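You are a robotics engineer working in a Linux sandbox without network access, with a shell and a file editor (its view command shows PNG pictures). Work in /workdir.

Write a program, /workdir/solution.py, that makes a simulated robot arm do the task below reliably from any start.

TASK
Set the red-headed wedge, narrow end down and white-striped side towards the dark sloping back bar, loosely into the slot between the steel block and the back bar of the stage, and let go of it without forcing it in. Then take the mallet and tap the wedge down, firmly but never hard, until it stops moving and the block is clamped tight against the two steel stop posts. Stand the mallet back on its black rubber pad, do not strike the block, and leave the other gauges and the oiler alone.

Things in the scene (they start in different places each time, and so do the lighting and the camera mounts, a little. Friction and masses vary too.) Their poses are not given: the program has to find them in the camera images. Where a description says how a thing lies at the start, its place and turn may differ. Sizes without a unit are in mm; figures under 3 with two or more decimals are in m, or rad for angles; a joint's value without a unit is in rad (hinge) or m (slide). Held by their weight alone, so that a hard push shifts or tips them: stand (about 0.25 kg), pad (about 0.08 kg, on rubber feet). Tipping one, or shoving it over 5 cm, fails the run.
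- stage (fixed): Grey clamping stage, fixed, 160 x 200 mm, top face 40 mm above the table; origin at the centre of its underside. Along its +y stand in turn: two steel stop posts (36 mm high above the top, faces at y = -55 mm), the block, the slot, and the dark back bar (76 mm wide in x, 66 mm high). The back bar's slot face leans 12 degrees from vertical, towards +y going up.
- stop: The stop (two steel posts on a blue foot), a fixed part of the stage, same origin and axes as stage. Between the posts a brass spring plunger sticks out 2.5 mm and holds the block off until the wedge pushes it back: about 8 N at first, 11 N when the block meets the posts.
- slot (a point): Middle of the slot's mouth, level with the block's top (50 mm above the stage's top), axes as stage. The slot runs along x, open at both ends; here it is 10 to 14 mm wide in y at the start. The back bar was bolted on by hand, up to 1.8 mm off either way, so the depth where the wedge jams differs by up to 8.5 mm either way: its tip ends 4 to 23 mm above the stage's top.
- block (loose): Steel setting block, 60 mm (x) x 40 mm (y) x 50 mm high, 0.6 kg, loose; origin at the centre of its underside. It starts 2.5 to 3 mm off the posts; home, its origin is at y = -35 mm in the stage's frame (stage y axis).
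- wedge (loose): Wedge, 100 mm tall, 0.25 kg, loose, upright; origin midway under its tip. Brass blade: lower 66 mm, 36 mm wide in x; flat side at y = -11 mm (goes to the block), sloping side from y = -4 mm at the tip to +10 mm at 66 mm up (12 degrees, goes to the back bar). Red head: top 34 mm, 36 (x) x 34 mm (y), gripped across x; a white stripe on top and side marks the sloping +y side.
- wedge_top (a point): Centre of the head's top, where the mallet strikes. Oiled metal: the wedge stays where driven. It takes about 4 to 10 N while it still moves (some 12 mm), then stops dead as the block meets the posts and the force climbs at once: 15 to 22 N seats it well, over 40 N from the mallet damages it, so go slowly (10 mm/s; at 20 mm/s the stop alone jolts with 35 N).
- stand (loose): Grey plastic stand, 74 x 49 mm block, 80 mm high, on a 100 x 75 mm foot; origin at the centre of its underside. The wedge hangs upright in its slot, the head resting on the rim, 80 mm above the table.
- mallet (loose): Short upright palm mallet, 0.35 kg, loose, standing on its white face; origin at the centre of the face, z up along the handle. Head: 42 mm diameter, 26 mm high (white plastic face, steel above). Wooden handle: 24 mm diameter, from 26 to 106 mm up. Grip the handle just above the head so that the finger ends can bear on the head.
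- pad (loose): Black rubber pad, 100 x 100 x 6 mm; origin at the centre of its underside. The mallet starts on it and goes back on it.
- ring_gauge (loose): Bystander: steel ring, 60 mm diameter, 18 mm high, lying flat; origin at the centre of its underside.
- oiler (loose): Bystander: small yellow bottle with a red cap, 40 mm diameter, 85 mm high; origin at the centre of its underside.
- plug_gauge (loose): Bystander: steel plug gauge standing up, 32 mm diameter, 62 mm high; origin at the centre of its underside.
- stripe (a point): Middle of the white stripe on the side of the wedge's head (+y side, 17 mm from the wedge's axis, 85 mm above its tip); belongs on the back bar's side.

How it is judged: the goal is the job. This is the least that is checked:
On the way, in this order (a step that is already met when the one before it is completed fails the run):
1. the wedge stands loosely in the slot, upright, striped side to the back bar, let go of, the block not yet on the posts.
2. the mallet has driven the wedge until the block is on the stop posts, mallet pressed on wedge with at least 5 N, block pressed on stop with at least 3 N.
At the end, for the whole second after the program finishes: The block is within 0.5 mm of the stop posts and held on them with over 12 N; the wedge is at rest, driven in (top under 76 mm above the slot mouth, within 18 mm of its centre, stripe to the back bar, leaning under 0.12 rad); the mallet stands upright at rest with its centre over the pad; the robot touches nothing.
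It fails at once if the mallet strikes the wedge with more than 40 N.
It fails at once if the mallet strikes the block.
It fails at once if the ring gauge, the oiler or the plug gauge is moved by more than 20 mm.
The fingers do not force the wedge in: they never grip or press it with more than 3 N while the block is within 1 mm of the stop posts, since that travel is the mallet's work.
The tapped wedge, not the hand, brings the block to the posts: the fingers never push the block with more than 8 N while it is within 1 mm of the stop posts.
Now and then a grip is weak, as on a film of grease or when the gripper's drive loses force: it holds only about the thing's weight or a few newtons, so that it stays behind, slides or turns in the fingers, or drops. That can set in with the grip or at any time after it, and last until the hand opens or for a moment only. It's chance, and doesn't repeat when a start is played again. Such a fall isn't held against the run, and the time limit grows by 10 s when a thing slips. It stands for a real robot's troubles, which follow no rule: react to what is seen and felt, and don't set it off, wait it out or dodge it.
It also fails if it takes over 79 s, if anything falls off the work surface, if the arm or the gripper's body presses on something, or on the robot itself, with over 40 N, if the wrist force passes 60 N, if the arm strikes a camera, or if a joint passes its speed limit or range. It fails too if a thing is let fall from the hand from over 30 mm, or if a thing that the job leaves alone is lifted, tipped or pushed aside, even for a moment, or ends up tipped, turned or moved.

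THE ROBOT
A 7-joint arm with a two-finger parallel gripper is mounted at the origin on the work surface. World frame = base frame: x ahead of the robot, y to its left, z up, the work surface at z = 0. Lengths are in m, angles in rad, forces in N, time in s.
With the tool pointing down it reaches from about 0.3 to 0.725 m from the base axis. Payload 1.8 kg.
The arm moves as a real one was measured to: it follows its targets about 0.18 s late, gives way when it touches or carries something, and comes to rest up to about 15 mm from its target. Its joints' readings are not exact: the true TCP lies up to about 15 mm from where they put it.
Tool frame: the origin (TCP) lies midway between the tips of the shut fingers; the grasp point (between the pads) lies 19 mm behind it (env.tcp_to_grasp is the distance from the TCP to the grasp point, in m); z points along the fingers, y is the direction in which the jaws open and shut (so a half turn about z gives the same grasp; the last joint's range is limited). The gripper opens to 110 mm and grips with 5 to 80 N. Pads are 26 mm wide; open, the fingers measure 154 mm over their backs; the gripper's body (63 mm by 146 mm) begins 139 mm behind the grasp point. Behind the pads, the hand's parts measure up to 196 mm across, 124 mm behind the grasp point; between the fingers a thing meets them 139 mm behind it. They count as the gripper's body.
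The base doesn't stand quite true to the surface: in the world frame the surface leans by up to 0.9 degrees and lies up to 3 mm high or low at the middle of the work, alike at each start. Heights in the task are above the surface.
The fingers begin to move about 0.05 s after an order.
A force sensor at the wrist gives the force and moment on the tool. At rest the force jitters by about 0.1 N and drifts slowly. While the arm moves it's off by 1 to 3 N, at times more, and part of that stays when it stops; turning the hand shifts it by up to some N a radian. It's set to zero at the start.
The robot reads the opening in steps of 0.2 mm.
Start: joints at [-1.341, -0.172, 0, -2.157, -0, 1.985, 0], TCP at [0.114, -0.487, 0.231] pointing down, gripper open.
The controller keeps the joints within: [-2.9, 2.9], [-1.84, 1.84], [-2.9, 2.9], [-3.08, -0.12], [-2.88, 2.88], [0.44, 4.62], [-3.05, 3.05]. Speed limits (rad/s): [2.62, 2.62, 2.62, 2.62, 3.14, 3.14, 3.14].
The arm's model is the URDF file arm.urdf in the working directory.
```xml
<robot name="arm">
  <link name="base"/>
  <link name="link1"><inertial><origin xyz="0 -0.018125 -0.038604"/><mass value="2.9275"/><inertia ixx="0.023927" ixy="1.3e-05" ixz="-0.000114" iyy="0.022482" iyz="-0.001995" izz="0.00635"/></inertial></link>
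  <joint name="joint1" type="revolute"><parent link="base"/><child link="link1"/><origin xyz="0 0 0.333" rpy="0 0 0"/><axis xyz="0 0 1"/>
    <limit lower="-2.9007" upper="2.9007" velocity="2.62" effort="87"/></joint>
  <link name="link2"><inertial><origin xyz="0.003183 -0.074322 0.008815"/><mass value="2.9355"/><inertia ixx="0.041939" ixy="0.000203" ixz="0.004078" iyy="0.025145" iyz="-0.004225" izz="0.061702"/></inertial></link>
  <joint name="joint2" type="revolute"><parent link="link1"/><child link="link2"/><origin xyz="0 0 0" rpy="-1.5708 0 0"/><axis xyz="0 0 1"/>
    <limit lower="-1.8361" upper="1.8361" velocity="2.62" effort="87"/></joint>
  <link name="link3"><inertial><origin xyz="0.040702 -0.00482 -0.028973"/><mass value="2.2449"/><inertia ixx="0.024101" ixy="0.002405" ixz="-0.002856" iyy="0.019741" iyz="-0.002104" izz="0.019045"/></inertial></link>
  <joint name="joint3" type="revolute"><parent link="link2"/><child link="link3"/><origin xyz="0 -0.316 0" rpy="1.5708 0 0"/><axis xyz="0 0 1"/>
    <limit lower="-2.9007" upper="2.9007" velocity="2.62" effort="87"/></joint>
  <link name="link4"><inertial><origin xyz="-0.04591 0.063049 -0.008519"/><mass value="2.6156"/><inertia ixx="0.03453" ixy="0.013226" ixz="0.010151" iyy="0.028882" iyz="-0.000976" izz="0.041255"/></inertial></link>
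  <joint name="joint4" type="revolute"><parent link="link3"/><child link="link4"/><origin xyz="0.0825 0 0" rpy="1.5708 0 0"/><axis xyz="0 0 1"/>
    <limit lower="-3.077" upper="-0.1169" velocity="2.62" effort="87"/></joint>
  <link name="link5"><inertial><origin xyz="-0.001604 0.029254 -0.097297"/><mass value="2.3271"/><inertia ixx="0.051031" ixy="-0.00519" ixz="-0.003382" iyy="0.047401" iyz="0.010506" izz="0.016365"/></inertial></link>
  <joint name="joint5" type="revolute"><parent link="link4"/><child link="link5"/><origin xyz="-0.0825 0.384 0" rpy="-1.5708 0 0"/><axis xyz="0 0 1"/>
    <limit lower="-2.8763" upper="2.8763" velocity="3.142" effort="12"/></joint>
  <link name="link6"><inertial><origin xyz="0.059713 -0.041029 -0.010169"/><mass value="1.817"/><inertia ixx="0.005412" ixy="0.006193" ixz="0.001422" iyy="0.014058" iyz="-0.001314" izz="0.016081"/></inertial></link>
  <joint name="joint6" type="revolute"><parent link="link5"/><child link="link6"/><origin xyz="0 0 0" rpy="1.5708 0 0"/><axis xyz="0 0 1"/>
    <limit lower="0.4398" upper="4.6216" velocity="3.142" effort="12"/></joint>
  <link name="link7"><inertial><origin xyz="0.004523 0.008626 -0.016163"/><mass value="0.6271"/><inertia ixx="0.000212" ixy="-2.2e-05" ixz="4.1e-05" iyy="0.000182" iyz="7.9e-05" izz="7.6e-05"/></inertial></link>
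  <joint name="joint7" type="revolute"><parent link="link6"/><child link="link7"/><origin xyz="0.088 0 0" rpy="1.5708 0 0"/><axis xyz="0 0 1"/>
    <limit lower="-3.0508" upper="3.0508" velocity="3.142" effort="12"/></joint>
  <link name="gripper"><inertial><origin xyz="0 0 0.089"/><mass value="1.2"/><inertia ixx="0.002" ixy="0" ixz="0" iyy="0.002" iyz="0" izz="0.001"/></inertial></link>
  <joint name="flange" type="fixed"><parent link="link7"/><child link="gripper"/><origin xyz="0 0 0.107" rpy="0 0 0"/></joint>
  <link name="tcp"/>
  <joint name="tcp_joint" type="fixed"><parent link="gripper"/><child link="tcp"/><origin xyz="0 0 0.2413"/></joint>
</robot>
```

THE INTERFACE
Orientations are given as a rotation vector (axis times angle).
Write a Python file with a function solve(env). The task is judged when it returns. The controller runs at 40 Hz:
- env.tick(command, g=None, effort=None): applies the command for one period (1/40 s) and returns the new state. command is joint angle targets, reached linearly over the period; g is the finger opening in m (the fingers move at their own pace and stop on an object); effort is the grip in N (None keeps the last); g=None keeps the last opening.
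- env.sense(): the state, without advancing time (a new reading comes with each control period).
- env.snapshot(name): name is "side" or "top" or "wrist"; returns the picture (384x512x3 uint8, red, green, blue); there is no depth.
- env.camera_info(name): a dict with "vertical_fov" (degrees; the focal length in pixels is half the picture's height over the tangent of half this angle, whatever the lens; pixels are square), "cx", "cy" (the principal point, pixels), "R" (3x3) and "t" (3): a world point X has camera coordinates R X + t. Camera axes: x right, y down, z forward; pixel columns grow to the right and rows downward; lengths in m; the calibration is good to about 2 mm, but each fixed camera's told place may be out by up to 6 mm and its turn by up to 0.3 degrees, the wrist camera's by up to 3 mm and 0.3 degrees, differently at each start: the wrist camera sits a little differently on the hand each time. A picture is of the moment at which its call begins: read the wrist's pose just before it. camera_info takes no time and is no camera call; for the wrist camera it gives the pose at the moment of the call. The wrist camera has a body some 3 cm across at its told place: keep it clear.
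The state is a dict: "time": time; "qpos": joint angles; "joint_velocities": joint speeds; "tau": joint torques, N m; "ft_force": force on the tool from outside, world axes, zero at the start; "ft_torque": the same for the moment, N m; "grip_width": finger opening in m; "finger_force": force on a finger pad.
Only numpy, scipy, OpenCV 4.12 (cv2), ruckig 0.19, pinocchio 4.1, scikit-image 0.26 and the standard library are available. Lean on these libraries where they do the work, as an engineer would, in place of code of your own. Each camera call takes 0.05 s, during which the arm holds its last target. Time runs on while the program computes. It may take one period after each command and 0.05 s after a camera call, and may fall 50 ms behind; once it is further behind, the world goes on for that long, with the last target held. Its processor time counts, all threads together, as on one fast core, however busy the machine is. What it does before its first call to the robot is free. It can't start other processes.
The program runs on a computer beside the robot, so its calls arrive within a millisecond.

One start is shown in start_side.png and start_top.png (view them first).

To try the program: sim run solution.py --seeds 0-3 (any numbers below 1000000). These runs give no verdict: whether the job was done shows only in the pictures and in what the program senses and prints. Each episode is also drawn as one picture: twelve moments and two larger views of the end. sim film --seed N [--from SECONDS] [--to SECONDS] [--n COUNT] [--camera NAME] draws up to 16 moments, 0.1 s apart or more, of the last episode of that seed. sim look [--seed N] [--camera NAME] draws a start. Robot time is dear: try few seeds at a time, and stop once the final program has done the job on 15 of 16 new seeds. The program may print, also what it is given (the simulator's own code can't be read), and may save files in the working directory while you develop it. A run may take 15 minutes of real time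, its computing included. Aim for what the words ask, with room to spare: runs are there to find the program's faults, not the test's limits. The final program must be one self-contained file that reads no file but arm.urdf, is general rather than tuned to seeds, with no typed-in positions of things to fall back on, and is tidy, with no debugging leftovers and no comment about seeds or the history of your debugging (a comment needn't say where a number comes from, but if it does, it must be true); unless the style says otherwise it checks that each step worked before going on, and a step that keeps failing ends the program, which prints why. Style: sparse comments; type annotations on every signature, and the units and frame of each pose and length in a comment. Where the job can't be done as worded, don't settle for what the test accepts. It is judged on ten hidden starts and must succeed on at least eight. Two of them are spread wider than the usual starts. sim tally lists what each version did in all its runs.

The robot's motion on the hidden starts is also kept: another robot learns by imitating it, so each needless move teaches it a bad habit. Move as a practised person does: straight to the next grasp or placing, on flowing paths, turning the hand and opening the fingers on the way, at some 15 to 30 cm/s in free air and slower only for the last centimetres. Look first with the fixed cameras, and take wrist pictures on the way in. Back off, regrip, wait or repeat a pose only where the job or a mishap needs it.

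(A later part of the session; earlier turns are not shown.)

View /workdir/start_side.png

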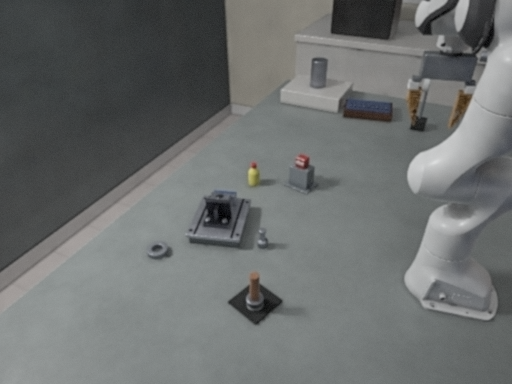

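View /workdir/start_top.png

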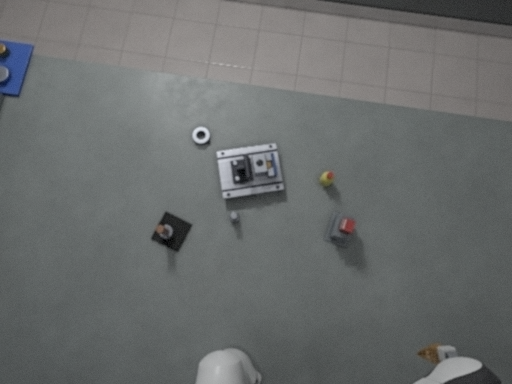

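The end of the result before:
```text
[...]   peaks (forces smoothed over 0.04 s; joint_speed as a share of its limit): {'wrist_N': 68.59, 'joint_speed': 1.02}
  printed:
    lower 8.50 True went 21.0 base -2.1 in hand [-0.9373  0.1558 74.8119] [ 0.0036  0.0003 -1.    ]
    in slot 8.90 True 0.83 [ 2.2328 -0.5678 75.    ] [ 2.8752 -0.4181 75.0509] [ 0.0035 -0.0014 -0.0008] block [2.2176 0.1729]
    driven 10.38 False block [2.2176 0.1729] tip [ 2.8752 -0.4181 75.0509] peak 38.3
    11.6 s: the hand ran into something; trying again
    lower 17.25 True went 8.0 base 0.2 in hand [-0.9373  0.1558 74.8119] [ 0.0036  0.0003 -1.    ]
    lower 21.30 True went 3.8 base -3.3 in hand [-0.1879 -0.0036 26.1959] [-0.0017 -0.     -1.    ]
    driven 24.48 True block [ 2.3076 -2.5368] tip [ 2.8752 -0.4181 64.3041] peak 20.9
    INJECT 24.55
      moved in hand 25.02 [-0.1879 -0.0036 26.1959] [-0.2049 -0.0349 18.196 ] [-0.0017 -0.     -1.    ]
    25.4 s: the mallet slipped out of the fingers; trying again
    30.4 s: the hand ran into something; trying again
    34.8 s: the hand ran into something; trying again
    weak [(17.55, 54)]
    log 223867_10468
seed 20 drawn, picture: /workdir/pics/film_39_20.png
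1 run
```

```bash
cd /workdir && python dev/show.py 223867_10468 8 13 v; sim film --seed 20 --from 9 --to 11.2 --n 12
```

View /workdir/pics/a.png

```text
8.90 n344 0.97/261 [708.4493 -61.3899  -1.5687] [-0.0069 -0.0017  0.012 ]
8.90 n44 0.97/30 [710.6647 -61.1903  -1.5664] [-0.0069 -0.0017  0.0131]
8.90 n354 0.83/100 [711.1993 -61.255   73.4879] [-0.0034 -0.003   0.0112]
9.25 n972 0.08/9 [677.0933 -94.0585   7.3339] [-0.0001 -0.0002  0.0011]
9.57 n972 0.30/33 [ 707.8647 -116.4935    6.2972] [-0.0006 -0.0007  0.0011]
9.90 n972 0.32/36 [ 707.0906 -114.3118    5.1778] [-0.0006 -0.0004  0.0011]
10.25 n972 0.26/29 [ 706.5235 -112.7802    7.1791] [-0.0002 -0.0007  0.0011]
12.55 n972 0.33/37 [ 707.6369 -115.4971    5.998 ] [-0.0004 -0.0007  0.0011]
12.55 n1332 0.35/45 [760.8541   0.2868  62.83  ] [ 1.2977 -1.1782 -1.1219]
12.55 n1332 0.23/19 [637.2229 -37.771   61.2942] [0.9721 1.6487 1.5115]
12.55 n1332 0.28/33 [759.04     3.9869  61.2265] [ 1.3687 -1.0736 -1.016 ]
12.55 n1332 0.14/3 [ 631.8305 -138.0461   21.4378] [1.3677 1.1474 1.0354]
12.55 n1332 0.29/5 [ 789.5922 -134.9529   21.5199] [ 1.3589 -1.1369 -1.0381]
12.55 n1332 0.06/2 [ 770.2045 -133.5054   21.3305] [ 1.4323 -1.0136 -0.921 ]
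12.55 n1332 0.21/22 [ 783.0352 -159.8913   57.6699] [ 1.2392 -1.3053 -1.2182]
12.55 n1332 0.13/14 [ 767.5003 -128.56     62.5315] [ 1.5668 -0.7318 -0.6521]
12.55 n1332 0.12/13 [ 763.7029 -137.459    59.9997] [ 1.4185 -1.0196 -0.9381]
12.55 n1332 0.03/1 [ 650.4437 -187.9673   21.4929] [ 0.0104 -2.3266 -2.1004]
12.55 n1332 0.03/2 [ 679.9172 -161.0701   22.2232] [ 0.8606 -1.7903 -1.6028]
12.55 n1332 0.02/1 [591.9038 -91.9721  20.791 ] [1.497  0.8597 0.7815]
12.55 n1332 0.09/5 [ 727.4576 -121.2031   61.6205] [ 1.2838 -1.2855 -1.16  ]
12.55 n1332 0.11/8 [629.8886 -56.8881  62.2169] [1.6695 0.1167 0.0989]
12.55 n1332 0.18/13 [631.217  -58.1662  61.6151] [ 1.6705 -0.0039 -0.0045]
12.55 n1332 0.22/22 [ 679.7234 -282.5704   31.2415] [ 1.6499 -0.758  -0.6087]
12.55 n1332 0.25/19 [ 669.3921 -286.3361   23.5483] [ 1.6689 -0.2862 -0.2591]
12.55 n1332 0.27/22 [ 655.1948 -276.3205   20.1858] [ 1.6496 -0.1313 -0.1234]
12.55 n1332 0.18/21 [ 645.296  -296.6327   22.5679] [1.368  1.1472 1.0337]
12.55 n1332 0.21/25 [ 649.475  -281.7253   24.8471] [1.4752 1.027  0.889 ]
12.55 n1332 0.23/27 [ 650.4662 -280.0739   24.657 ] [1.5147 0.9208 0.8134]
12.55 n1332 0.37/43 [661.8648 206.9675  21.6676] [1.0569 1.6206 1.4416]
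12.55 n1332 0.37/42 [667.2767 196.8205  20.7766] [0.9651 1.6984 1.5136]
12.55 n1332 0.34/39 [672.044  190.418   21.9255] [0.8887 1.7904 1.5597]
12.55 n972 0.35/40 [727.4369 233.0462  -2.1133] [ 0.     -0.0012 -0.    ]
12.55 n1332 0.48/56 [ 409.5993 -422.8549   20.7833] [1.622  0.2336 0.2109]
12.55 n1332 0.45/52 [ 359.4447 -429.5051   23.2313] [1.5232 0.8579 0.756 ]
12.55 n1332 0.42/48 [ 407.7064 -424.1634   19.6031] [1.598  0.3794 0.3464]
12.55 n972 0.76/86 [ 414.0613 -433.7026   -2.3047] [-0.0023  0.0027  0.    ]
12.55 n1332 0.20/19 [ 612.2121 -144.5522   22.2949] [1.5018 0.8585 0.7764]
12.55 n1332 0.21/14 [ 631.7231 -120.804    22.1842] [1.6137 0.5451 0.4821]
12.55 n1332 0.10/6 [ 641.9462 -114.526    22.7447] [1.642  0.4125 0.3646]
12.55 n1332 0.29/33 [616.6655 -98.9264  62.1186] [1.6045 0.5838 0.5253]
12.55 n1332 0.26/31 [658.0094 -76.9749  63.255 ] [1.6931 0.0004 0.0019]
12.55 n1332 0.23/27 [619.1437 -98.5719  61.8481] [1.6279 0.4781 0.4402]
12.55 n972 0.19/13 [ 643.3311 -143.2919   -0.8405] [-0.0001 -0.0001 -0.    ]
12.55 n1332 0.29/12 [ 614.0704 -155.62     21.9824] [0.9426 1.7075 1.5437]
12.55 n1332 0.37/19 [ 603.9508 -155.5708   20.9433] [1.0735 1.5471 1.4147]
12.55 n1332 0.35/19 [ 595.8199 -130.2903   18.6592] [1.2626 1.252  1.1694]
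12.55 n1332 0.42/39 [ 615.7758 -144.4641   61.1243] [0.7031 1.9119 1.7304]
12.55 n1332 0.26/29 [ 616.02   -150.5223   58.0341] [0.5293 1.9925 1.8759]
12.55 n1332 0.24/24 [ 605.5691 -151.6554   61.9126] [0.833  1.8143 1.6324]
12.55 n1332 0.20/25 [548.6168 -19.4235  21.0342] [ 1.5823 -0.598  -0.547 ]
12.55 n1332 0.16/22 [550.7731 -21.6939  22.3826] [ 1.5591 -0.7458 -0.6686]
12.55 n1332 0.14/18 [557.9836 -20.3052  20.7776] [ 1.484  -0.8816 -0.8073]
12.55 n1332 0.32/42 [803.6861 175.8784  27.7876] [ 0.8872 -1.8769 -1.5395]
12.55 n1332 0.44/46 [720.2569 254.2442  20.6526] [1.5916 0.711  0.6152]
12.55 n1332 0.39/42 [730.0171 268.7609  18.4983] [1.5874 0.5444 0.4892]
12.55 n972 0.30/34 [715.8526 253.4777  -7.1231] [-0.0011  0.0017 -0.    ]
12.55 n1332 0.73/45 [ 785.9671 -159.7893   22.6511] [1.6351 0.3211 0.2983]
12.55 n1332 0.46/35 [ 806.6355 -195.1208   23.7601] [1.6706 0.3932 0.3302]
12.55 n1332 0.70/55 [ 814.4605 -221.1691   35.8194] [1.7833 0.6392 0.4704]
12.55 n1332 0.60/53 [ 455.0893 -517.9065   27.5311] [1.7672 0.1278 0.0975]
12.55 n1332 0.60/53 [ 435.2963 -523.0351   27.3561] [1.7455 0.3117 0.2566]
12.55 n1332 0.62/55 [ 459.3719 -526.0832   24.3513] [1.7707 0.0779 0.0876]
12.55 n972 0.63/71 [ 421.5305 -433.783     2.0132] [ 0.0002  0.0006 -0.    ]
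12.55 n1332 0.00/0 [786.854   -4.5214  21.4313] [ 1.1886 -1.4166 -1.2816]
12.55 n1332 0.00/0 [788.2608   7.131   21.4313] [ 1.2825 -1.2825 -1.1602]
12.55 n1332 0.19/20 [693.2991  57.1039  60.3373] [1.4343 0.9966 0.9058]
12.55 n1332 0.24/25 [693.9096  57.6389  61.309 ] [1.496  0.8877 0.8084]
12.55 n1332 0.21/23 [647.6733  55.8729  59.6098] [1.3776 1.1098 1.0104]
12.55 n1332 0.28/30 [ 660.1869 -272.498    24.465 ] [ 0.1874 -2.2673 -2.0089]
12.55 n1332 0.35/35 [ 655.4034 -276.6621   23.3421] [0.1961 2.26   2.0046]
12.55 n1332 0.34/34 [ 661.141  -280.6301   20.4149] [ 0.0064 -2.3243 -2.1074]
12.55 n1332 0.29/30 [630.4897 -76.9352  60.9832] [1.6437 0.301  0.2764]
12.55 n1332 0.24/22 [698.323  -47.8513  61.1031] [ 1.5303 -0.7306 -0.6771]
12.55 n1332 0.28/29 [627.8943 -57.6286  65.1685] [1.6963 0.1407 0.1187]
picture: /workdir/pics/part_2_20.png
```

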